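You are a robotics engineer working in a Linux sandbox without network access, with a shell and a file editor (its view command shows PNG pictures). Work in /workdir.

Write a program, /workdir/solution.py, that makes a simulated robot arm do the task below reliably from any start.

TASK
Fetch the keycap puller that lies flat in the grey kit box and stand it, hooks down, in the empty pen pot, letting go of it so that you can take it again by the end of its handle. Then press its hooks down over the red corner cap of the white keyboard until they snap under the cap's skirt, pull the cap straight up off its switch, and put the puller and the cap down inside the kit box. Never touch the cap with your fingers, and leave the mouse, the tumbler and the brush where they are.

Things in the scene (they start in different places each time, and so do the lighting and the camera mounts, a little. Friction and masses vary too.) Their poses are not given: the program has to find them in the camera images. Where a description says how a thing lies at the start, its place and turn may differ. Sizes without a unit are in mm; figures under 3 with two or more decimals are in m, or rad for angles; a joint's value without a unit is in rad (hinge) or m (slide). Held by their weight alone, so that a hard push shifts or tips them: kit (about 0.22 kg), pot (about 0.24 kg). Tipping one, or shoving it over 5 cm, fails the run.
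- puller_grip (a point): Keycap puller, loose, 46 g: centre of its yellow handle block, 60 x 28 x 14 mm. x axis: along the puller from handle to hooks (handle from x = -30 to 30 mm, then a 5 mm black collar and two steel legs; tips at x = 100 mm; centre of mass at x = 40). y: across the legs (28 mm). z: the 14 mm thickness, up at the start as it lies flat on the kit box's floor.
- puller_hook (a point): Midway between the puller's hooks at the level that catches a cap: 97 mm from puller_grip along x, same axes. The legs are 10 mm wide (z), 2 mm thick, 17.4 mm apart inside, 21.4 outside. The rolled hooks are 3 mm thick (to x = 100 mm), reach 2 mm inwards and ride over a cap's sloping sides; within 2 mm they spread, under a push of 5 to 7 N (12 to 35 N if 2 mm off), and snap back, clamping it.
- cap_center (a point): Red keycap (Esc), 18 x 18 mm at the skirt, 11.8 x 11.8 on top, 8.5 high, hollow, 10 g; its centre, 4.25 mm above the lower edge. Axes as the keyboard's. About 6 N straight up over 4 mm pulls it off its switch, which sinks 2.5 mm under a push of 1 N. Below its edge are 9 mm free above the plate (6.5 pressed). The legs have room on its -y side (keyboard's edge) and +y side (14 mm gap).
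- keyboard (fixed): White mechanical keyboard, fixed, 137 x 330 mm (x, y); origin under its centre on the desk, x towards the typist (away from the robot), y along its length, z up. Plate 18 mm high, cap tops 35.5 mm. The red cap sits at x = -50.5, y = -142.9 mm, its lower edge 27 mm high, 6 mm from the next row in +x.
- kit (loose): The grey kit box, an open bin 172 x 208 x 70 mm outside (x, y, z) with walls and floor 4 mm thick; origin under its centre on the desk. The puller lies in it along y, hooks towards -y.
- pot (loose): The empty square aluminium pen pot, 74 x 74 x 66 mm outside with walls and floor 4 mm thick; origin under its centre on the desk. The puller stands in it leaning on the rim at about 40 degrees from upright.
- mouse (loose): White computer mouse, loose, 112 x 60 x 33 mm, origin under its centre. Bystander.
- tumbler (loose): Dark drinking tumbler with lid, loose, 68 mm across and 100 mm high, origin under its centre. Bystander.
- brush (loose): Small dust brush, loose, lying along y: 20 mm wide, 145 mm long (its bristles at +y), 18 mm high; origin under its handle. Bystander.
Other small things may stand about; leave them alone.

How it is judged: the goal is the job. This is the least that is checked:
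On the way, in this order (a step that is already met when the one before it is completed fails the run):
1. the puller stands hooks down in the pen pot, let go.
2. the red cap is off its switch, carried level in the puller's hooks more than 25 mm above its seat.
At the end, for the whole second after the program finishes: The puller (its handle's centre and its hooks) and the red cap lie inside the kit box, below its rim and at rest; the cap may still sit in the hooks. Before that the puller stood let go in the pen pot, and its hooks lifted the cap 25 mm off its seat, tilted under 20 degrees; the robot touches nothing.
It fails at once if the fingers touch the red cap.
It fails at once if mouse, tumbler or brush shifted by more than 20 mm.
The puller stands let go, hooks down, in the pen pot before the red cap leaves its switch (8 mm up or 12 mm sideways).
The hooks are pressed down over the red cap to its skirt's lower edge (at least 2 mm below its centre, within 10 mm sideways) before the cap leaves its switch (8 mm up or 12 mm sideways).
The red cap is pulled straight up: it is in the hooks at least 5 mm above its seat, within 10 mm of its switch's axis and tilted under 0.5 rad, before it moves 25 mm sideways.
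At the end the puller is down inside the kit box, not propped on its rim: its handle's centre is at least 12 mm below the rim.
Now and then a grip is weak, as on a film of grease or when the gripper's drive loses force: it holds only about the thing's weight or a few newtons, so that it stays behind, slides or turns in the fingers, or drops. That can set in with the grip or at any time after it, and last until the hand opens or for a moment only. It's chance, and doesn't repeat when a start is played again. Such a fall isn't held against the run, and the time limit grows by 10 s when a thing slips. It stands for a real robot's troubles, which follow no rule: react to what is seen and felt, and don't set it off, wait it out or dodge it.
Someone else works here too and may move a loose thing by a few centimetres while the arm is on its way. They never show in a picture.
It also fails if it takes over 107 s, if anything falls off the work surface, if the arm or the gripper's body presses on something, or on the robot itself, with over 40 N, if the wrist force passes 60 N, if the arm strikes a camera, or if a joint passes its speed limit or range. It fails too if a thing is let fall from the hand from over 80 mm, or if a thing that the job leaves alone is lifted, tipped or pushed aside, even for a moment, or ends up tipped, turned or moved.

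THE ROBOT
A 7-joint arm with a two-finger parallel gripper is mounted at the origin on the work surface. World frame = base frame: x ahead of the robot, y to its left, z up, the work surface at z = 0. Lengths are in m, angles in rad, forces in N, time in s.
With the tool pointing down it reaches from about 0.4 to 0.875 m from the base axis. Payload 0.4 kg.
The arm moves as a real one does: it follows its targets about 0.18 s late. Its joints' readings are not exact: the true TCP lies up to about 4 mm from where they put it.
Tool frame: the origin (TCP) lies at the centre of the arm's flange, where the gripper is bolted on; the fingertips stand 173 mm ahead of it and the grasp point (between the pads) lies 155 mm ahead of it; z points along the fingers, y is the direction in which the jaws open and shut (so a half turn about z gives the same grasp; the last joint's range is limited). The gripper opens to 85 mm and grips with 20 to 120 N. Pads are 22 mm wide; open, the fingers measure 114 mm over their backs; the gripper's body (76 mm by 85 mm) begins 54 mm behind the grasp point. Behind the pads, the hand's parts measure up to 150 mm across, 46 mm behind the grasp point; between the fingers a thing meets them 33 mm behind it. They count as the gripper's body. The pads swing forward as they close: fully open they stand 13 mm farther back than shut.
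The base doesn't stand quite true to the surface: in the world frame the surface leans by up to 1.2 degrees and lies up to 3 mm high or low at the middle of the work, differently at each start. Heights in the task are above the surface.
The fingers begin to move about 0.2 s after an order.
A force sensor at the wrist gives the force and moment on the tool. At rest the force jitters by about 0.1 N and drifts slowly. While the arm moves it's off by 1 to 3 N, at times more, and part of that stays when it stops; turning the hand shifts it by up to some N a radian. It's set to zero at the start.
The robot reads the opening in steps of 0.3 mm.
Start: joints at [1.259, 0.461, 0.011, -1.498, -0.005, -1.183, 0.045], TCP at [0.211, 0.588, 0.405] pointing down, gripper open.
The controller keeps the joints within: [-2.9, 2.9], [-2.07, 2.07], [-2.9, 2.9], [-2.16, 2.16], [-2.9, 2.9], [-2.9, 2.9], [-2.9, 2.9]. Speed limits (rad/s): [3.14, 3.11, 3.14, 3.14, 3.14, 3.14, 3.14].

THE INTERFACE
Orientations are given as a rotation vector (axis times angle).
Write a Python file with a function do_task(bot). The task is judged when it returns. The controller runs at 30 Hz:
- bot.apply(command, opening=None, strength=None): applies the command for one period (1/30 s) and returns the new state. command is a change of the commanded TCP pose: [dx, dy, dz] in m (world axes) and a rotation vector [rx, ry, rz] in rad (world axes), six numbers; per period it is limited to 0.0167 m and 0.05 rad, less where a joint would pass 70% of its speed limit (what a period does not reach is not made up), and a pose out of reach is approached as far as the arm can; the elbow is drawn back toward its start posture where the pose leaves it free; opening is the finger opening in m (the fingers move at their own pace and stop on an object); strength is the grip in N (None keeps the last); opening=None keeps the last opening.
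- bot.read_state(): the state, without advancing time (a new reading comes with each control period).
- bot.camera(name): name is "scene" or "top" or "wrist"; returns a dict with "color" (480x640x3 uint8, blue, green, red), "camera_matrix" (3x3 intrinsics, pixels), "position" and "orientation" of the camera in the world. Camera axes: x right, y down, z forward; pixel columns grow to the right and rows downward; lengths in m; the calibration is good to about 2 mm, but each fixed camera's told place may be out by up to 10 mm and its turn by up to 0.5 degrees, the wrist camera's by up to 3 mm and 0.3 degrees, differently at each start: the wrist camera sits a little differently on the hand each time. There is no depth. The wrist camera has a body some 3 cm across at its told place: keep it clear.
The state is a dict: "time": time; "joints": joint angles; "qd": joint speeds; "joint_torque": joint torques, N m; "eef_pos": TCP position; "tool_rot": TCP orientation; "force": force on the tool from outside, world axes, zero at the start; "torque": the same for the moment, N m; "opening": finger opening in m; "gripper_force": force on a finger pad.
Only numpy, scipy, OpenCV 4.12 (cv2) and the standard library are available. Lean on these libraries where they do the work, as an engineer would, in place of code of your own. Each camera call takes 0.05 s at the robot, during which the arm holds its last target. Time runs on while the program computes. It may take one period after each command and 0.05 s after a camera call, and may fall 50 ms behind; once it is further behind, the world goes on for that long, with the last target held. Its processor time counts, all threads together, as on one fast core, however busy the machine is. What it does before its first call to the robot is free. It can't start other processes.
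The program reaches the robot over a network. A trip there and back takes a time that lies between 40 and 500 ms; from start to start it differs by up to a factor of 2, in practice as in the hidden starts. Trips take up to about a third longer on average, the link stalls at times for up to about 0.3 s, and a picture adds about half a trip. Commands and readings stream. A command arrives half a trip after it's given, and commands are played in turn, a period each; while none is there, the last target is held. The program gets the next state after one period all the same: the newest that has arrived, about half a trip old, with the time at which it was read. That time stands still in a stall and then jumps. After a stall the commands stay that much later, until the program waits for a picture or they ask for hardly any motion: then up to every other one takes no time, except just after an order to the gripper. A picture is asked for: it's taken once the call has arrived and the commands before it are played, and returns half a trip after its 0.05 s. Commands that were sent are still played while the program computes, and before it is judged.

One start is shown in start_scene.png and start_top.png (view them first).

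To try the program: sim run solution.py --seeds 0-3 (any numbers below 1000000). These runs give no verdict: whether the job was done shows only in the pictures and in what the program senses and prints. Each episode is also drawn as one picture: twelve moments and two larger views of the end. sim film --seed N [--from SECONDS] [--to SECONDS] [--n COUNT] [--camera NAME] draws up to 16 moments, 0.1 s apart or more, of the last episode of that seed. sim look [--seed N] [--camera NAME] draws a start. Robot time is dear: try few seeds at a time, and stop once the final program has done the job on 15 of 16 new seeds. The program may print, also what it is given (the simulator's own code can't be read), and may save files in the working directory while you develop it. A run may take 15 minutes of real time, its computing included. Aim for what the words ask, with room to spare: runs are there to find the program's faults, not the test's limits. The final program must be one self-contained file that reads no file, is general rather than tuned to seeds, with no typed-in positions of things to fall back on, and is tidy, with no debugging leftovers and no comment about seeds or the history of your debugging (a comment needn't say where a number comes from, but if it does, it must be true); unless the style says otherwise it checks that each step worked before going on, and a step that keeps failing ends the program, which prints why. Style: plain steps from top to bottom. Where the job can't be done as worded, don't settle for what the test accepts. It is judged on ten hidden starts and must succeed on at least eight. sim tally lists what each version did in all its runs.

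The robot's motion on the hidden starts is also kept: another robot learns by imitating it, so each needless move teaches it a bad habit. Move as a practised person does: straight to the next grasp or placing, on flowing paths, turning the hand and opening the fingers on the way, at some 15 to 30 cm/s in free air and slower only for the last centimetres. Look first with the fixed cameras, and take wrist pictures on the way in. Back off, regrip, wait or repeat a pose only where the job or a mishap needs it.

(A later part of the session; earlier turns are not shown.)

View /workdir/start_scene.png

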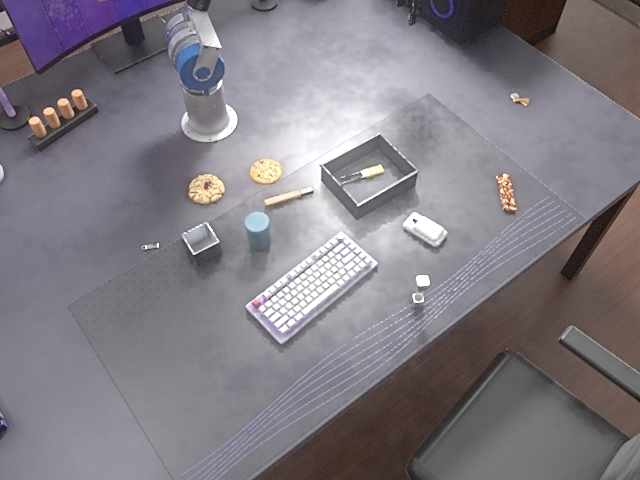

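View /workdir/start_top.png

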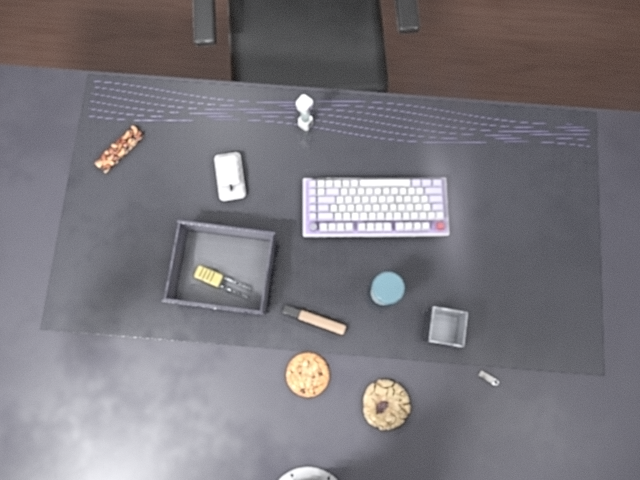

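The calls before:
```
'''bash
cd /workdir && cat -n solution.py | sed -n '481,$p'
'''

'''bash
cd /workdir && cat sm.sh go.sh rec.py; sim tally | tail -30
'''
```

```text
   481	def same_way_round(hand, now):
   482	    """Of a grasp and its half-turned twin, the one with the jaws the same way round as `now`."""
   483	    return hand if hand[:3, 1] @ now[:3, 1] > 0 else hand @ HALF_TURN
   484	
   485	
   486	def end_grasp(puller, now):
   487	    """The grasp on the handle's end: in line, but for a tilt that shows its face to the camera."""
   488	    in_line = puller @ frame((-17 * MM, 0, 0), pitch=-PI / 2, roll=PI)
   489	    return same_way_round(in_line, now) @ frame(pitch=-4 * DEG)
   490	
   491	
   492	def clearance(hand, opening, points):
   493	    """The least distance from `points` to the hand's parts, negative if they overlap."""
   494	    half = opening / MM / 2
   495	    boxes = np.array([[0, 0, 0, 11, half + 14, 18],                 # fingers (centre, half size)
   496	                      [0, 0, -28, 14, half + 33, 10],               # knuckles
   497	                      [0, 0, -46, 10, half + 38, 8],                # links
   498	                      [0, 0, -77, 14, half + 44, 23],
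   499	                      [0, 0, -104, 38, 43, 50],                     # body
   500	                      [67, -13, -124, 18, 18, 18]]) * MM            # camera
   501	    gaps = abs(at(inv(hand), points)[:, None] - boxes[:, :3]) - boxes[:, 3:]
   502	    return (norm(np.maximum(gaps, 0), axis=2) + np.minimum(gaps.max(2), 0)).min()
   503	
   504	
   505	class Arm:
   506	    """Streams smooth hand motions and watches the wrist force and the grip."""
   507	
   508	    FLANGE = shift(z=-155 * MM)
   509	
   510	    def __init__(self, bot):
   511	        self.bot = bot
   512	        camera = View(bot.camera("wrist")).pose
   513	        self.state = bot.read_state()
   514	        self.home = self.target = self.hand()
   515	        self.camera_to_hand = inv(camera) @ self.target
   516	        self.held = self.last_grip = None
   517	
   518	    def hand(self):
   519	        return rigid(self.state["eef_pos"], self.state["tool_rot"]) @ inv(self.FLANGE)
   520	
   521	    def step(self, hand, **gripper):
   522	        old, new = self.target @ self.FLANGE, hand @ self.FLANGE
   523	        turn = Rotation.from_matrix(new[:3, :3] @ old[:3, :3].T).as_rotvec()
   524	        self.state = self.bot.apply(np.r_[new[:3, 3] - old[:3, 3], turn], **gripper)
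   525	        self.target = hand
   526	        if self.held is not None and self.state["opening"] < 8 * MM:
   527	            self.held = None
   528	            raise Mishap("the puller slipped out of the fingers")
   529	
   530	    def wait(self, seconds, **gripper):
   531	        self.step(self.target, **gripper)
   532	        for _ in range(round(seconds / DT) - 1):
   533	            self.step(self.target)
   534	
   535	    def path(self, legs):
   536	        """Hand poses, one a period, flowing through (pose, speed) legs with rounded corners."""
   537	        knots, times = [coordinates(self.target)], [0.0]
   538	        for pose, speed in legs:
   539	            knots.append(coordinates(pose))
   540	            change = knots[-1] - knots[-2]
   541	            times.append(times[-1] + max(norm(change[:3]) / speed, norm(change[3:]) / TURN_RATE, DT))
   542	        ticks = np.arange(-5, times[-1] / DT + 7) * DT
   543	        straight = [np.interp(ticks, times, values) for values in np.transpose(knots)]
   544	        window = np.hanning(15)
   545	        for point in convolve1d(straight, window / window.sum(), mode="nearest").T:
   546	            yield frame(point[:3], *point[3:])
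   547	
   548	    def go(self, *legs, limit=25, until=lambda: False, **gripper):
   549	        """Move along the legs; an upward push of `limit` N is a mishap. False if cut short."""
   550	        unloaded = self.state["force"]
   551	        for hand in self.path(legs):
   552	            self.step(hand, **gripper)
   553	            gripper = {}
   554	            if (self.state["force"] - unloaded)[2] > limit:
   555	                self.give_way()
   556	                raise Mishap("the hand met something on its way")
   557	            if until():
   558	                return False
   559	        return True
   560	
   561	    def lift(self, *legs):
   562	        """Carry the puller off along the legs; if the grip gives before it is up, grip anew."""
   563	        grasp, held = self.last_grip
   564	
   565	        def gives():
   566	            return self.grip_is_weak() and norm((self.target - grasp)[:3, 3]) < 50 * MM
   567	
   568	        for _ in range(3):
   569	            if self.go(*legs, limit=35, until=gives):
   570	                return
   571	            print("The grip is weak: gripping again.")
   572	            self.release(AJAR)
   573	            self.go((grasp, 2 * SLOW), limit=15)
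   574	            self.grip(grasp @ held)
   575	        raise Failure("the grip stays weak")
   576	
   577	    def give_way(self):
   578	        """Take the target back, at once, to just above where the hand was stopped."""
   579	        stopped = shift(z=2 * MM) @ self.hand()
   580	        for point in np.linspace(coordinates(self.target), coordinates(stopped), 8)[1:]:
   581	            self.step(frame(point[:3], *point[3:]))
   582	        self.wait(0.4)
   583	
   584	    def look(self, settle=0.15):
   585	        """A wrist picture, with the hand's pose at that moment as view.hand."""
   586	        self.wait(settle)
   587	        view = View(self.bot.camera("wrist"))
   588	        view.hand = view.pose @ self.camera_to_hand
   589	        self.state = self.bot.read_state()
   590	        behind, turned = norm(np.split(difference(self.hand(), self.target), 2), axis=1)
   591	        if behind > 8 * MM or turned > 2 * DEG:         # the arm's limits cut a move short
   592	            self.wait(0.4)
   593	            self.target = self.hand()
   594	        return view
   595	
   596	    def stroke(self, axis, height, speed, free):
   597	        """Move the tips along the z axis of the pose `axis` to `height`, keeping them centred.
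   598	
   599	        Sticking joints pull the tips aside by more than the hooks allow, so the target is
   600	        steered against the side load on the legs and, on the way down, against the measured
   601	        offset too. `free` is a state in which the puller touched nothing.
   602	        """
   603	        gain, leg_stiffness, lever = 1.6, 1000, 0.275       # 1/s, N/m, m
   604	        tip = at(self.held, TIP)
   605	        travel = height - at(inv(axis) @ self.target, tip)[2]
   606	        count = max(round(abs(travel) / speed / DT), 1)
   607	        for _ in range(count):
   608	            offset = at(inv(axis) @ self.hand(), tip)
   609	            push = (self.state["force"] - free["force"])[2]
   610	            if travel < 0 and push > (7 if offset[2] < -12 * MM else 18):
   611	                return
   612	            flex = (self.state["torque"] - free["torque"]) @ axis[:3, 0] / lever / leg_stiffness
   613	            error = np.clip([-offset[0], flex - offset[1] if travel < 0 else flex], -3 * MM, 3 * MM)
   614	            steer = gain * DT * error if push < 6 else (0, 0)   # tips pressed on the plate can't follow
   615	            self.step(shift(*axis[:3, :3] @ np.r_[steer, travel / count]) @ self.target)
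   616	
   617	    def grip_is_weak(self):
   618	        return self.state["gripper_force"] < STRENGTH / 2.5
   619	
   620	    def grip(self, puller, width=28 * MM):
   621	        """Close on the handle of the puller, which is at the given pose."""
   622	        grasp, readings = self.target, {}
   623	        self.wait(0.15, opening=0.0, strength=STRENGTH)
   624	        for count in range(60):
   625	            self.step(shift(z=min(0.3 * count, 3) * MM) @ grasp)    # the closing pads push down
   626	            readings[self.state["time"]] = self.state["opening"]
   627	            last = list(readings.values())[-3:]
   628	            if len(last) == 3 and max(last) < width + 5 * MM and np.ptp(last) < 0.5 * MM:
   629	                break
   630	        if abs(self.state["opening"] - width) > 5 * MM:
   631	            raise Mishap("the fingers did not close on the handle")
   632	        self.held = inv(grasp) @ puller
   633	        self.last_grip = (grasp, self.held)
   634	
   635	    def release(self, opening):
   636	        self.held = None
   637	        self.wait(0.35, opening=opening)
   638	
   639	
   640	# --------------------------------------------------------------- the scene
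   641	
   642	def survey(bot):
   643	    """Find everything roughly with a fixed camera."""
   644	    for camera in ("top", "scene"):
   645	        view = View(bot.camera(camera))
   646	        handles, keyboard = find_handles(view, 18 * MM), find_keyboard(view)
   647	        if not handles or keyboard is None:
   648	            continue
   649	        puller = shift(z=-7 * MM) @ handles[0]
   650	        kit_score, kit = find_rim(view, KIT, shift(*puller[:2, 3]), 0.09, range(-90, 90, 3))
   651	        pot_score, pot = find_rim(view, POT, shift(*keyboard[:2, 3]), 0.65, range(-45, 45, 6))
   652	        if min(kit_score, pot_score) > 0.25:
   653	            tumbler = [(*(blob.pose[:2, 3] + 40 * MM * side), z)
   654	                       for blob in view.blobs("teal", 0.1) if blob.width > 40 * MM
   655	                       for side in COMPASS for z in (0.04, 0.07, 0.1)]
   656	            brush = [at(blob.pose, (x * MM, y * MM, 0))
   657	                     for blob in view.blobs("wood", 18 * MM) if blob.length > max(70 * MM, 3 * blob.width)
   658	                     for x in range(-95, 96, 10) for y in (-10, 10)]
   659	            return SimpleNamespace(puller=puller, kit=kit, pot=pot, keyboard=keyboard, cap_off=False,
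   660	                                   bystanders=np.reshape(tumbler + brush, (-1, 3)))
   661	    raise Failure("the fixed cameras don't show the puller, the kit box, the pot and the red cap")
   662	
   663	
   664	def obstacles(scene):
   665	    """Points on the things that the hand has to keep clear of."""
   666	    keyboard = np.vstack([KEYBOARD_EDGE[:, :3], CAP_TOP + rectangle(0, 0, 24, 24, 5)])
   667	    return np.vstack([at(scene.kit, KIT_RIM), at(scene.pot, POT_EDGE[:, :3]),
   668	                      at(scene.keyboard, keyboard), scene.bystanders])
   669	
   670	
   671	def inside(box, size, point):
   672	    """Whether a point is inside an open box, below its rim."""
   673	    return bool(np.all(abs(at(inv(box), point)) < size * (0.5, 0.5, 1)))
   674	
   675	
   676	def stands_in_pot(scene, puller):
   677	    return inside(scene.pot, POT, at(puller, TIP)) and puller[2, 0] < -0.5
   678	
   679	
   680	def lies_in_kit(scene, puller):
   681	    return all(inside(scene.kit, KIT * (1, 1, 0.6), at(puller, point)) for point in (0 * TIP, TIP))
   682	
   683	
   684	def cap_on_switch(bot, scene):
   685	    return any(norm(blob.pose[:3, 3] - at(scene.keyboard, CAP_TOP)) < 30 * MM
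   686	               for camera in ("top", "scene")
   687	               for blob in View(bot.camera(camera)).blobs("hazy red", CAP_TOP[2]))
   688	
   689	
   690	def cap_in_kit(bot, scene):
   691	    return any(inside(scene.kit, KIT, blob.pose[:3, 3]) and blob.length > 9 * MM
   692	               for camera in ("wrist", "scene", "top")
   693	               for blob in View(bot.camera(camera)).blobs("hazy red", 15 * MM))
   694	
   695	
   696	def see_held(arm, view):
   697	    """Measure how the puller sits in the fingers: how far its tips have moved there, or None."""
   698	    expected = view.hand @ arm.held
   699	    swings = [view.hand @ frame(pitch=angle * DEG) @ arm.held
   700	              for angle in (-22, 22, -44, 44, -66, 66, -88, 88)]
   701	    puller = fit_puller(view, [expected, expected @ shift(15 * MM)] + swings, (8, 3, 6, 4, 15, 1))
   702	    if puller is None:
   703	        return None
   704	    if puller[:3, 1] @ expected[:3, 1] < 0:
   705	        puller = puller @ FLIP
   706	    if puller[:3, 0] @ view.hand[:3, 2] > 0.9:
   707	        puller = aim_legs(view, puller, expected)
   708	    arm.held = inv(view.hand) @ puller
   709	    return norm(at(puller, TIP) - at(expected, TIP))
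   710	
   711	
   712	def despite_glare(arm, view, see):
   713	    """see(view); if that finds nothing, the same with the hand tipped a little."""
   714	    found = see(view)
   715	    if found is None:
   716	        arm.go((arm.target @ frame(pitch=14 * DEG, roll=6 * DEG), NEAR))
   717	        found = see(arm.look())
   718	    return found
   719	
   720	
   721	# ------------------------------------------------------------------- steps
   722	
   723	def hover_over_puller(arm, scene):
   724	    """Stop above the lying puller and see exactly where it, and the kit box round it, are."""
   725	    over = handier(frame(scene.puller[:3, 3], heading(scene.puller), roll=PI), arm.target)
   726	    arm.go((over @ shift(-20 * MM, 0, -0.12), FAST), opening=AJAR)
   727	    view = arm.look()
   728	    puller = despite_glare(arm, view, lambda view: spot_puller(view, scene.puller))
   729	    if puller is None:
   730	        raise Mishap("the puller is not where it was seen")
   731	    scene.puller = puller
   732	    if inside(scene.kit, KIT, at(puller, 0.35 * TIP)) and puller[2, 2] > 0.99:
   733	        scene.kit = see_kit(view, at_height(scene.kit, puller[2, 3] - 7 * MM - WALL))
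   734	
   735	
   736	def descend(arm, scene, grasp, opening):
   737	    """Lower the hand onto the lying puller; outside the kit box, feel for things beside it."""
   738	    last, speed = (15 * MM, SLOW) if lies_in_kit(scene, scene.puller) else (30 * MM, PRESS)
   739	    arm.go((shift(z=70 * MM) @ grasp, NEAR), (shift(z=last) @ grasp, NEAR), (grasp, speed),
   740	           limit=12, opening=opening)
   741	
   742	
   743	def turn_flat(arm, scene):
   744	    """Take a puller that lies on its narrow edge and set it down in the kit box so that it tips flat."""
   745	    centre = scene.puller[:3, 3]
   746	    floor = scene.kit[2, 3] + WALL if inside(scene.kit, KIT, centre) else scene.keyboard[2, 3]
   747	    level = frame((*centre[:2], floor + 14 * MM), heading(scene.puller))
   748	    grasp = same_way_round(level @ frame((5 * MM, 0, 16 * MM), roll=PI), arm.target)
   749	    descend(arm, scene, grasp, 32 * MM)
   750	    arm.grip(scene.puller, 14 * MM)
   751	
   752	    places = [scene.kit @ frame(yaw=yaw) @ frame((-35 * MM, way * 25 * MM, 23 * MM), roll=way * 40 * DEG)
   753	              @ inv(level) @ grasp for yaw in (0, PI) for way in (-1, 1)]
   754	    place = min(places, key=lambda hand: turning(grasp, hand) + 30 * strain(hand))
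   755	    arm.go((at_height(grasp, 0.16), FAST), (at_height(place, 0.16), FAST),
   756	           (shift(z=20 * MM) @ place, NEAR), (place, SLOW))
   757	    arm.release(WIDE)
   758	    arm.go((place @ shift(z=-0.12), NEAR))
   759	    scene.puller = at_height(frame(place[:3, 3], heading(place)), scene.kit[2, 3] + 11 * MM)
< truncated lines 280-294 >
...aw, pitch, roll = way
   775	        spot = shift((along - 4) * MM)
   776	        pivot = scene.puller @ spot @ frame(yaw=yaw * DEG)
   777	        height = (-4.5 + 0.25 * abs(roll) + 0.15 * abs(pitch)) * MM
   778	        fingertips = pivot @ frame((0, 0, height), 0, pitch * DEG, PI + roll * DEG)
   779	        hand = same_way_round(fingertips @ shift(z=-17 * MM), now)
   780	        opening, gripped = AJAR + abs(yaw) / 2 * MM, pivot @ inv(spot)
   781	        room = clearance(hand, opening, points)
   782	        if yaw:
   783	            room = min(room, norm((points - at(gripped, TIP))[:, :2], axis=1).min() - 8 * MM)
   784	        options.append((min(room / MM, 4) - awkwardness(way), hand, opening, gripped))
   785	        if room > 4 * MM:
   786	            break
   787	    return max(options, key=lambda option: option[0])[1:]
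   788	
   789	
   790	def pick_up(arm, scene):
   791	    """Take the lying puller across its handle, from above."""
   792	    hover_over_puller(arm, scene)
   793	    if abs(scene.puller[2, 1]) > 0.8:
   794	        raise Mishap("the puller lies on its edge")
   795	    grasp, opening, gripped = plan_grasp(scene, arm.target)
   796	    descend(arm, scene, grasp, opening)
   797	    arm.grip(gripped)
   798	
   799	
   800	def stand_in_pot(arm, scene):
   801	    """Lean the puller in the pot, against the side or corner that best suits both grasps."""
   802	    def stance(direction, lean=LEAN, back=0.0, up=0.0):
   803	        return leaning(scene.pot @ frame(yaw=direction) @ shift(27 * MM - back, 0, 9 * MM + up), lean)
   804	
   805	    def settled(direction):
   806	        return stance(direction, LEAN + 4 * DEG, -4 * MM, -2 * MM)
   807	
   808	    def cost(direction):
   809	        release = stance(direction) @ inv(arm.held)
   810	        regrasp = end_grasp(settled(direction), release)
   811	        room = min(clearance(hand, WIDE, others) for hand in (release, regrasp))
   812	        return (turning(arm.target, release) + turning(regrasp, scene.keyboard @ FLIP)
   813	                + 30 * (strain(release) + strain(regrasp)) + 250 * max(30 * MM - room, 0))
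   814	
   815	    camera_over_hooks = arm.held[1, 1] < 0
   816	    others = np.vstack([scene.bystanders, at(scene.kit, KIT_RIM)])
   817	    direction = min(np.arange(8) * PI / 4, key=cost)
   818	
   819	    # Arrive so that the camera sees the pot past the handle.
   820	    rim = scene.pot @ frame((0, 0, POT[2]), direction)
   821	    if camera_over_hooks:
   822	        lookout = rim @ frame(pitch=22 * DEG, roll=PI) @ shift(-0.085, 0, -0.14)
   823	    else:
   824	        lookout = rim @ frame(yaw=PI, roll=PI) @ shift(-0.04, 0, -0.165)
   825	    arm.lift((at_height(arm.target, max(arm.target[2, 3], 0.12)), FAST),
   826	             (partway(arm.target, lookout, 0.25, CARRY_HEIGHT), FAST), (lookout, FAST))
   827	    view = arm.look()
   828	    scene.pot = see_pot(view, scene.pot)
   829	    sag = despite_glare(arm, view, lambda view: see_held(arm, view))
   830	    if sag is None:
   831	        raise Mishap("the puller is not seen in the fingers")
   832	
   833	    # A puller that sags in the fingers goes in as it hangs, after a second look.
   834	    lean = LEAN
   835	    if sag > 20 * MM or arm.grip_is_weak():
   836	        for _ in range(2):
   837	            lean = min(LEAN, np.arccos(-(arm.target @ arm.held)[2, 0]))
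   838	            arm.go((stance(direction, lean, 24 * MM, 95 * MM) @ inv(arm.held), NEAR))
   839	            if (see_held(arm, arm.look()) or 0) < 8 * MM:
   840	                break
   841	    arm.go((stance(direction, lean, 24 * MM, 85 * MM) @ inv(arm.held), FAST),
   842	           (stance(direction, lean, 10 * MM, 15 * MM) @ inv(arm.held), NEAR),
   843	           (stance(direction) @ inv(arm.held), SLOW))
   844	    arm.wait(0.1)
   845	    arm.release(WIDE)
   846	    scene.puller = settled(direction)
   847	
   848	
   849	def take_by_end(arm, scene):
   850	    """Swing round the standing puller, seeing it on the way, and take the end of its handle."""
   851	    swing = 50 * DEG if scene.puller[:3, 1] @ arm.target[:3, 1] < 0 else 25 * DEG
   852	    lookout = scene.puller @ frame((-15 * MM, 0, 0), 0, -swing, PI) @ shift(z=-45 * MM)
   853	    arm.go((same_way_round(lookout, arm.target), NEAR), opening=WIDE)
   854	    puller = despite_glare(arm, arm.look(),
   855	                           lambda view: fit_puller(view, [scene.puller], (8, 8, 8, 8, 5, 8), least=0.78))
   856	    if puller is None or not stands_in_pot(scene, puller):
   857	        raise Mishap("the puller does not stand where it was left")
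   858	    scene.puller = puller
   859	    grasp = end_grasp(puller, arm.target)
   860	    arm.go((grasp @ shift(z=-35 * MM), NEAR), (grasp, 2 * SLOW))
   861	    arm.grip(puller)
   862	
   863	
   864	def over_cap(arm, scene, height):
   865	    """The hand pose that holds the puller upright with its tips this far above the cap."""
   866	    hand = leaning(scene.keyboard @ shift(*CAP_TOP) @ shift(z=height), 0)
   867	    return hand @ (np.eye(4) if arm.held[1, 1] < 0 else FLIP) @ inv(arm.held)
   868	
   869	
   870	def carry_to_cap(arm, scene):
   871	    """Draw the puller out of the pot, righting it on the way to the keyboard."""
   872	    middle = frame(scene.pot[:3, 3], heading(scene.puller))
   873	    lean = np.arccos(-scene.puller[2, 0])
   874	    out = leaning(middle @ shift(z=0.12), 0.1 * lean) @ inv(arm.held)
   875	    hover = over_cap(arm, scene, 30 * MM)
   876	    arm.lift((leaning(middle @ shift(z=50 * MM), 0.7 * lean) @ inv(arm.held), NEAR), (out, FAST),
   877	             (partway(out, hover, 0.8, CARRY_HEIGHT - 10 * MM), FAST), (hover, FAST))
   878	
   879	
   880	def line_up(arm, scene):
   881	    """Bring the hooks just over the cap, seeing both in the same picture."""
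   882	    for count in range(4):
   883	        view, before = arm.look(0.25), arm.held
   884	        change = see_held(arm, view)
   885	        if change is None:
   886	            raise Mishap("the puller is not seen in the fingers")
   887	        if count and change < 6 * MM:                   # two measures of one grip: take their mean
   888	            arm.held = before @ rigid(*np.split(difference(before, arm.held) / 2, 2))
   889	        scene.keyboard = see_cap(view, scene.keyboard)
   890	        tip = at(arm.held, TIP)
   891	        if arm.grip_is_weak() or not -15 * MM < tip[0] < 30 * MM or tip[2] > 132 * MM:
   892	            raise Mishap("the puller does not sit firmly in the fingers")
   893	        error = at(inv(scene.keyboard) @ view.hand, tip) - CAP_TOP
   894	        if np.all(abs(error) < np.array([3, 2, 9]) * MM):
   895	            return
   896	        arm.go((over_cap(arm, scene, 4 * MM), 2 * SLOW))
   897	    raise Mishap("the hooks don't line up with the cap")
   898	
   899	
   900	def regrip_on_cap(arm, view):
   901	    """Take a new hold of the puller, which has stayed behind on the cap; returns a new picture."""
   902	    print("The fingers slid along the handle: gripping again.")
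   903	    puller = view.hand @ arm.held
   904	    arm.release(36 * MM)
   905	    arm.go((end_grasp(puller, arm.target), SLOW), limit=12)
   906	    arm.grip(puller)
   907	    view = arm.look()
   908	    see_held(arm, view)
   909	    return view
   910	
   911	
   912	def cap_came_up(arm, scene, view):
   913	    """Whether the cap is in the raised hooks; if the picture leaves doubt, raise them further."""
   914	    def distances(view):
   915	        return (red_distance(view, at(see_keyboard(view, scene.keyboard), CAP_SEAT)),
   916	                red_distance(view, at(view.hand @ arm.held, HOOK)))
   917	
   918	    from_seat, from_hooks = distances(view)
   919	    if from_seat < 3.5 and from_hooks < 8:
   920	        arm.go((shift(z=20 * MM) @ arm.target, 2 * SLOW))
   921	        from_seat, from_hooks = distances(arm.look())
   922	    if from_seat > 6 and from_hooks > 9:
   923	        raise Failure("the cap is neither on its switch nor in the hooks")
   924	    return from_seat > 3.5 and from_hooks < 9
   925	
   926	
   927	def pull_cap(arm, scene):
   928	    """Press the hooks down over the cap until they are under its skirt, and pull it off."""
   929	    def tip_height(view):
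   930	        return at(inv(axis) @ view.hand @ arm.held, TIP)[2]
   931	
   932	    line_up(arm, scene)
   933	    axis, free = scene.keyboard @ shift(*CAP_TOP), arm.state
   934	    hooked = False
   935	    for depth in (17 * MM, 18.5 * MM, 19.5 * MM, 19.5 * MM):
   936	        if not hooked:
   937	            arm.stroke(axis, -depth, PRESS, free)
   938	            arm.wait(0.2)
   939	        arm.stroke(axis, -3 * MM, PULL, free)
   940	        arm.stroke(axis, 9 * MM, 3 * PULL, free)        # no further, or sliding fingers lose the handle
   941	
   942	        view = arm.look(0.25)
   943	        slide = see_held(arm, view)
   944	        hooked = False
   945	        if tip_height(view) < -2 * MM:
   946	            hooked = tip_height(regrip_on_cap(arm, view)) < -12 * MM
   947	        elif cap_came_up(arm, scene, view):
   948	            scene.cap_off = True
   949	            return
   950	        elif slide is None or slide > 6 * MM or arm.grip_is_weak():
   951	            raise Mishap("the puller slid in the fingers")
   952	        else:
   953	            print("The hooks came up without the cap: pressing again.")
   954	            line_up(arm, scene)
   955	    raise Mishap("the hooks don't catch the cap")
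   956	
   957	
   958	def lay_in_kit(arm, scene):
   959	    """Set the tips on the kit's floor and lower the handle, letting it pivot between the pads."""
   960	    def arc(direction, side):
   961	        """Hand poses from the tips' touching down until the puller is all but flat."""
   962	        ahead, _, below = at(side @ arm.held, TIP)
   963	        length, bend = np.hypot(ahead, below), np.arctan2(ahead, below)
   964	        flat = np.arccos(17 * MM / length)
   965	        first = min(max(bend, 0) + LEAN, flat)
   966	        last_tilt = 10 * DEG if first < flat else first - bend
   967	        tips = scene.kit @ frame(yaw=direction) @ shift(72 * MM, 0, 11 * MM)
   968	        return [tips @ frame((-length * np.sin(lean), 0, length * np.cos(lean)), 0, -tilt, PI) @ side
   969	                for lean, tilt in np.linspace((first, first - bend), (flat, last_tilt), 6)]
   970	
   971	    def cost(way):
   972	        hand = arc(*way)[0]
   973	        return turning(arm.target, hand) + 30 * strain(hand) + 100 * max(hand[2, 2] + 0.65, 0)
   974	
   975	    way = min(product((-PI / 2, PI / 2), (np.eye(4), HALF_TURN)), key=cost)
   976	    touch = arc(*way)[0]
   977	    lookout = partway(frame(touch[:3, 3], heading(touch), roll=PI), touch, 0.3, CARRY_HEIGHT - 15 * MM)
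   978	    arm.go((at_height(arm.target, CARRY_HEIGHT + 10 * MM), FAST), (lookout, FAST))
   979	    view = arm.look()
   980	    see_held(arm, view)
   981	    scene.kit = see_kit(view, scene.kit)
   982	    if red_distance(view, at(view.hand @ arm.held, HOOK)) > 20 and cap_on_switch(arm.bot, scene):
   983	        scene.cap_off = False
   984	        raise Mishap("the cap stayed on its switch")
   985	
   986	    touch, *rest = arc(*way)
   987	    arm.go((shift(z=12 * MM) @ touch, NEAR), (touch, SLOW), *[(hand, 1.5 * SLOW) for hand in rest])
   988	    arm.wait(0.1)
   989	    arm.release(AJAR)
   990	    arm.go((shift(z=0.11) @ arm.target, FAST))
   991	    scene.puller = scene.kit @ frame(yaw=way[0]) @ shift(-28 * MM, 0, 11 * MM)
   992	    puller = despite_glare(arm, arm.look(), lambda view: spot_puller(view, scene.puller))
   993	    if puller is None or not lies_in_kit(scene, puller):
   994	        raise Mishap("the puller does not lie in the kit box")
   995	
   996	
   997	def find_lost_puller(arm, scene):
   998	    """Look for the puller from where the hand is, else with the fixed cameras."""
   999	    def look_from(position):
  1000	        arm.go((frame((*position[:2], 0.2), heading(arm.target), roll=PI), FAST), opening=WIDE)
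  1001	        return spot_puller(arm.look(), scene.puller)
  1002	
  1003	    puller = look_from(arm.target[:3, 3])
  1004	    for camera, step_aside in (("scene", False), ("top", False), ("top", True), ("scene", True)):
  1005	        if puller is not None:
  1006	            break
  1007	        if step_aside:
  1008	            arm.go((arm.home, FAST))
  1009	        for handle in find_handles(View(arm.bot.camera(camera)), 0.03)[:1]:
  1010	            puller = look_from(handle[:3, 3] - 30 * MM * arm.target[:3, 0])
  1011	    if puller is None:
  1012	        raise Failure("the puller can't be found")
  1013	    return puller
  1014	
  1015	
  1016	def recover(arm, scene):
  1017	    """After a mishap: get clear, and find out where things are now."""
  1018	    if arm.held is None:
  1019	        scene.puller = find_lost_puller(arm, scene)
  1020	        if abs(scene.puller[2, 1]) > 0.8 and not (scene.cap_off and lies_in_kit(scene, scene.puller)):
  1021	            hover_over_puller(arm, scene)
  1022	            turn_flat(arm, scene)
  1023	            hover_over_puller(arm, scene)
  1024	    else:
  1025	        arm.go((at_height(arm.target, CARRY_HEIGHT), NEAR))
  1026	    view = View(arm.bot.camera("scene"))
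  1027	    score, pot = find_rim(view, POT, scene.pot, 0.12, range(-45, 45, 3))
  1028	    if score > 0.6 and norm((pot - scene.pot)[:3, 3]) > 20 * MM:
  1029	        scene.pot = pot
  1030	
  1031	
  1032	def do_job(bot):
  1033	    scene = survey(bot)
  1034	    arm = Arm(bot)
  1035	    for attempt in range(6):
  1036	        try:
  1037	            if attempt:
  1038	                recover(arm, scene)
  1039	                if scene.cap_off and arm.held is None and lies_in_kit(scene, scene.puller):
  1040	                    break
  1041	            if arm.held is None and not stands_in_pot(scene, scene.puller):
  1042	                pick_up(arm, scene)
  1043	            if arm.held is not None and not scene.cap_off:
  1044	                stand_in_pot(arm, scene)
  1045	            if arm.held is None:
  1046	                take_by_end(arm, scene)
  1047	            if not scene.cap_off:
  1048	                carry_to_cap(arm, scene)
  1049	                pull_cap(arm, scene)
  1050	            lay_in_kit(arm, scene)
  1051	            break
  1052	        except Mishap as mishap:
  1053	            print(f"Mishap: {mishap}.")
  1054	    else:
  1055	        raise Failure("too many mishaps")
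  1056	    if not cap_in_kit(bot, scene):
  1057	        raise Failure("the puller lies in the kit box, but the cap is not seen there")
  1058	
  1059	
  1060	def do_task(bot):
  1061	    try:
  1062	        do_job(bot)
  1063	        print("Done: the puller and the red cap lie in the kit box.")
  1064	    except Failure as failure:
  1065	        print(f"Giving up: {failure}.")
```

```text
bash go.sh "$@" | grep -E 'ran|peaks|Mishap|Giving|Done|The |qmin|Error|Traceback|None|red|fail' | cut -c1-210 | sed 's/peaks (forces smoothed over 0.04 s; joint_speed as a share of its limit)//'
cat solution.py rec.py $INJ > dev.py
for s in "$@"; do echo $s > seed.txt; sim run dev.py --seeds $s > d/out_$s.txt; grep -v -e "#0 " -e "1 run" d/out_$s.txt; done

import pickle as _p
_task=do_task
_FITS=[];_R=[None]
def _f(T):
    return 'None' if T is None else '%s %s'%((T[:3,3]*1e3).round(1),np.degrees(Rotation.from_matrix(T[:3,:3]).as_euler('ZYX')).round(1))
def _say(*a): print('%5.1f #%d'%(_R[0].b.read_state()['time'],len(_R[0].pics)-1),*a)
_fe=fit_edges
def fit_edges(view,edges,prior,*a,**k):
    r=_fe(view,edges,prior,*a,**k);_FITS.append((len(_R[0].pics)-1,edges[:,:3],prior,r[0],r[1]))
    n={len(KEYBOARD_EDGE):'kbd',len(POT_EDGE):'pot'}.get(len(edges),'puller')
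    if n=='puller': _TR.append(_FITS.pop())
    else: _say(n,_f(r[0]),'m %.2f'%r[1].mean())
    return r
_TR=[];_fp=fit_puller
def fit_puller(*a,**k):
    _TR.clear();r=_fp(*a,**k);b=[t for t in _TR if t[3] is r];_FITS.extend(b)
    _say('puller',_f(r),['%.2f'%t[4][:len(STRIPES)].mean() for t in b],'of',len(_TR));return r
_gr=Arm.grip
def _grip(a,*p):
    _say('grip',_f(a.target));_gr(a,*p);_say('opening %.1f'%(a.state['opening']*1e3))
Arm.grip=_grip
_se=search
def search(near,reach,turns,step,f):
    r=_se(near,reach,turns,step,f);e=outline(rectangle(0,0,164,200,70),(30,)*4)[:,:3]
    if step==MM: _FITS.append((len(_R[0].pics)-1,e,near,r[1],np.ones(len(e),bool)))
    _say('box %.2f'%r[0],_f(r[1]),'moved',((r[1]-near)[:2,3]*1e3).round());return r
_sh=see_held
def see_held(arm,view):
    r=_sh(arm,view);_say('held tip',(at(arm.held,TIP)*1e3).round(1),'centre',(arm.held[:3,3]*1e3).round(1));return r
_rn=red_distance
def red_distance(v,p):
    r=_rn(v,p);_say('red %.1f'%r);return r
class _Rec:
    def __init__(s,b): s.b=b;s.log=[];s.pics=[]
    def read_state(s): return s.b.read_state()
    def apply(s,c,opening=None,strength=None):
        if '_inject' in globals(): opening,strength=_inject(s,opening,strength)
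        r=s.b.apply(c,opening=opening,strength=strength);s.log.append((np.array(c),opening,strength,r));return r
    def camera(s,n):
        r=s.b.camera(n);s.pics.append((n,len(s.log),dict(r),s.b.read_state()));return r
def do_task(bot):
    np.set_printoptions(suppress=True)
    r=_R[0]=_Rec(bot)
    try: _task(r)
    finally:
        _p.dump((r.log,r.pics,_FITS),open('d/run_%s.pkl'%open('seed.txt').read().strip(),'wb'))
        q=np.array([l[3]['joints'] for l in r.log]);print('qmin',q.min(0).round(2),'qmax',q.max(0).round(2))
versions 1-4: 19 runs
version 5, dev.py: 2 runs, on seeds 0-1; peak wrist force 40 N, highest fall 0 mm, largest shift of a thing to be left alone 0 mm
version 6, dev.py: 2 runs, on seeds 0-1; peak wrist force 14 N, highest fall 10 mm, largest shift of a thing to be left alone 0 mm
version 7, dev.py: 2 runs, on seeds 0,3; peak wrist force 9 N, highest fall 8 mm, largest shift of a thing to be left alone 0 mm
version 8, dev.py: 2 runs, on seeds 1,3; peak wrist force 16 N, highest fall 9 mm, largest shift of a thing to be left alone 0 mm
version 9, dev.py: 3 runs, on seeds 3-4,8; peak wrist force 22 N, highest fall 12 mm, largest shift of a thing to be left alone 0 mm
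version 10, dev.py: 2 runs, on seeds 4,8; peak wrist force 23 N, highest fall 5 mm, largest shift of a thing to be left alone 0 mm
version 11, dev.py: 5 runs, on seeds 2,5-7,9; peak wrist force 32 N, highest fall 164 mm, largest shift of a thing to be left alone 42 mm
version 12, dev.py: 2 runs, on seeds 6-7; peak wrist force 17 N, highest fall 62 mm, largest shift of a thing to be left alone 15 mm
version 13, dev.py: 1 runs, on seeds 0; peak wrist force 10 N, highest fall 40 mm, largest shift of a thing to be left alone 0 mm
version 14, dev.py: 1 runs, on seeds 0; peak wrist force 3 N, highest fall 33 mm, largest shift of a thing to be left alone 0 mm
version 15, dev.py: 1 runs, on seeds 0; peak wrist force 3 N, highest fall 45 mm, largest shift of a thing to be left alone 0 mm
version 16, dev.py: 6 runs, on seeds 10-15; peak wrist force 30 N, highest fall 9 mm, largest shift of a thing to be left alone 0 mm
The program as it stands hasn't run.
```

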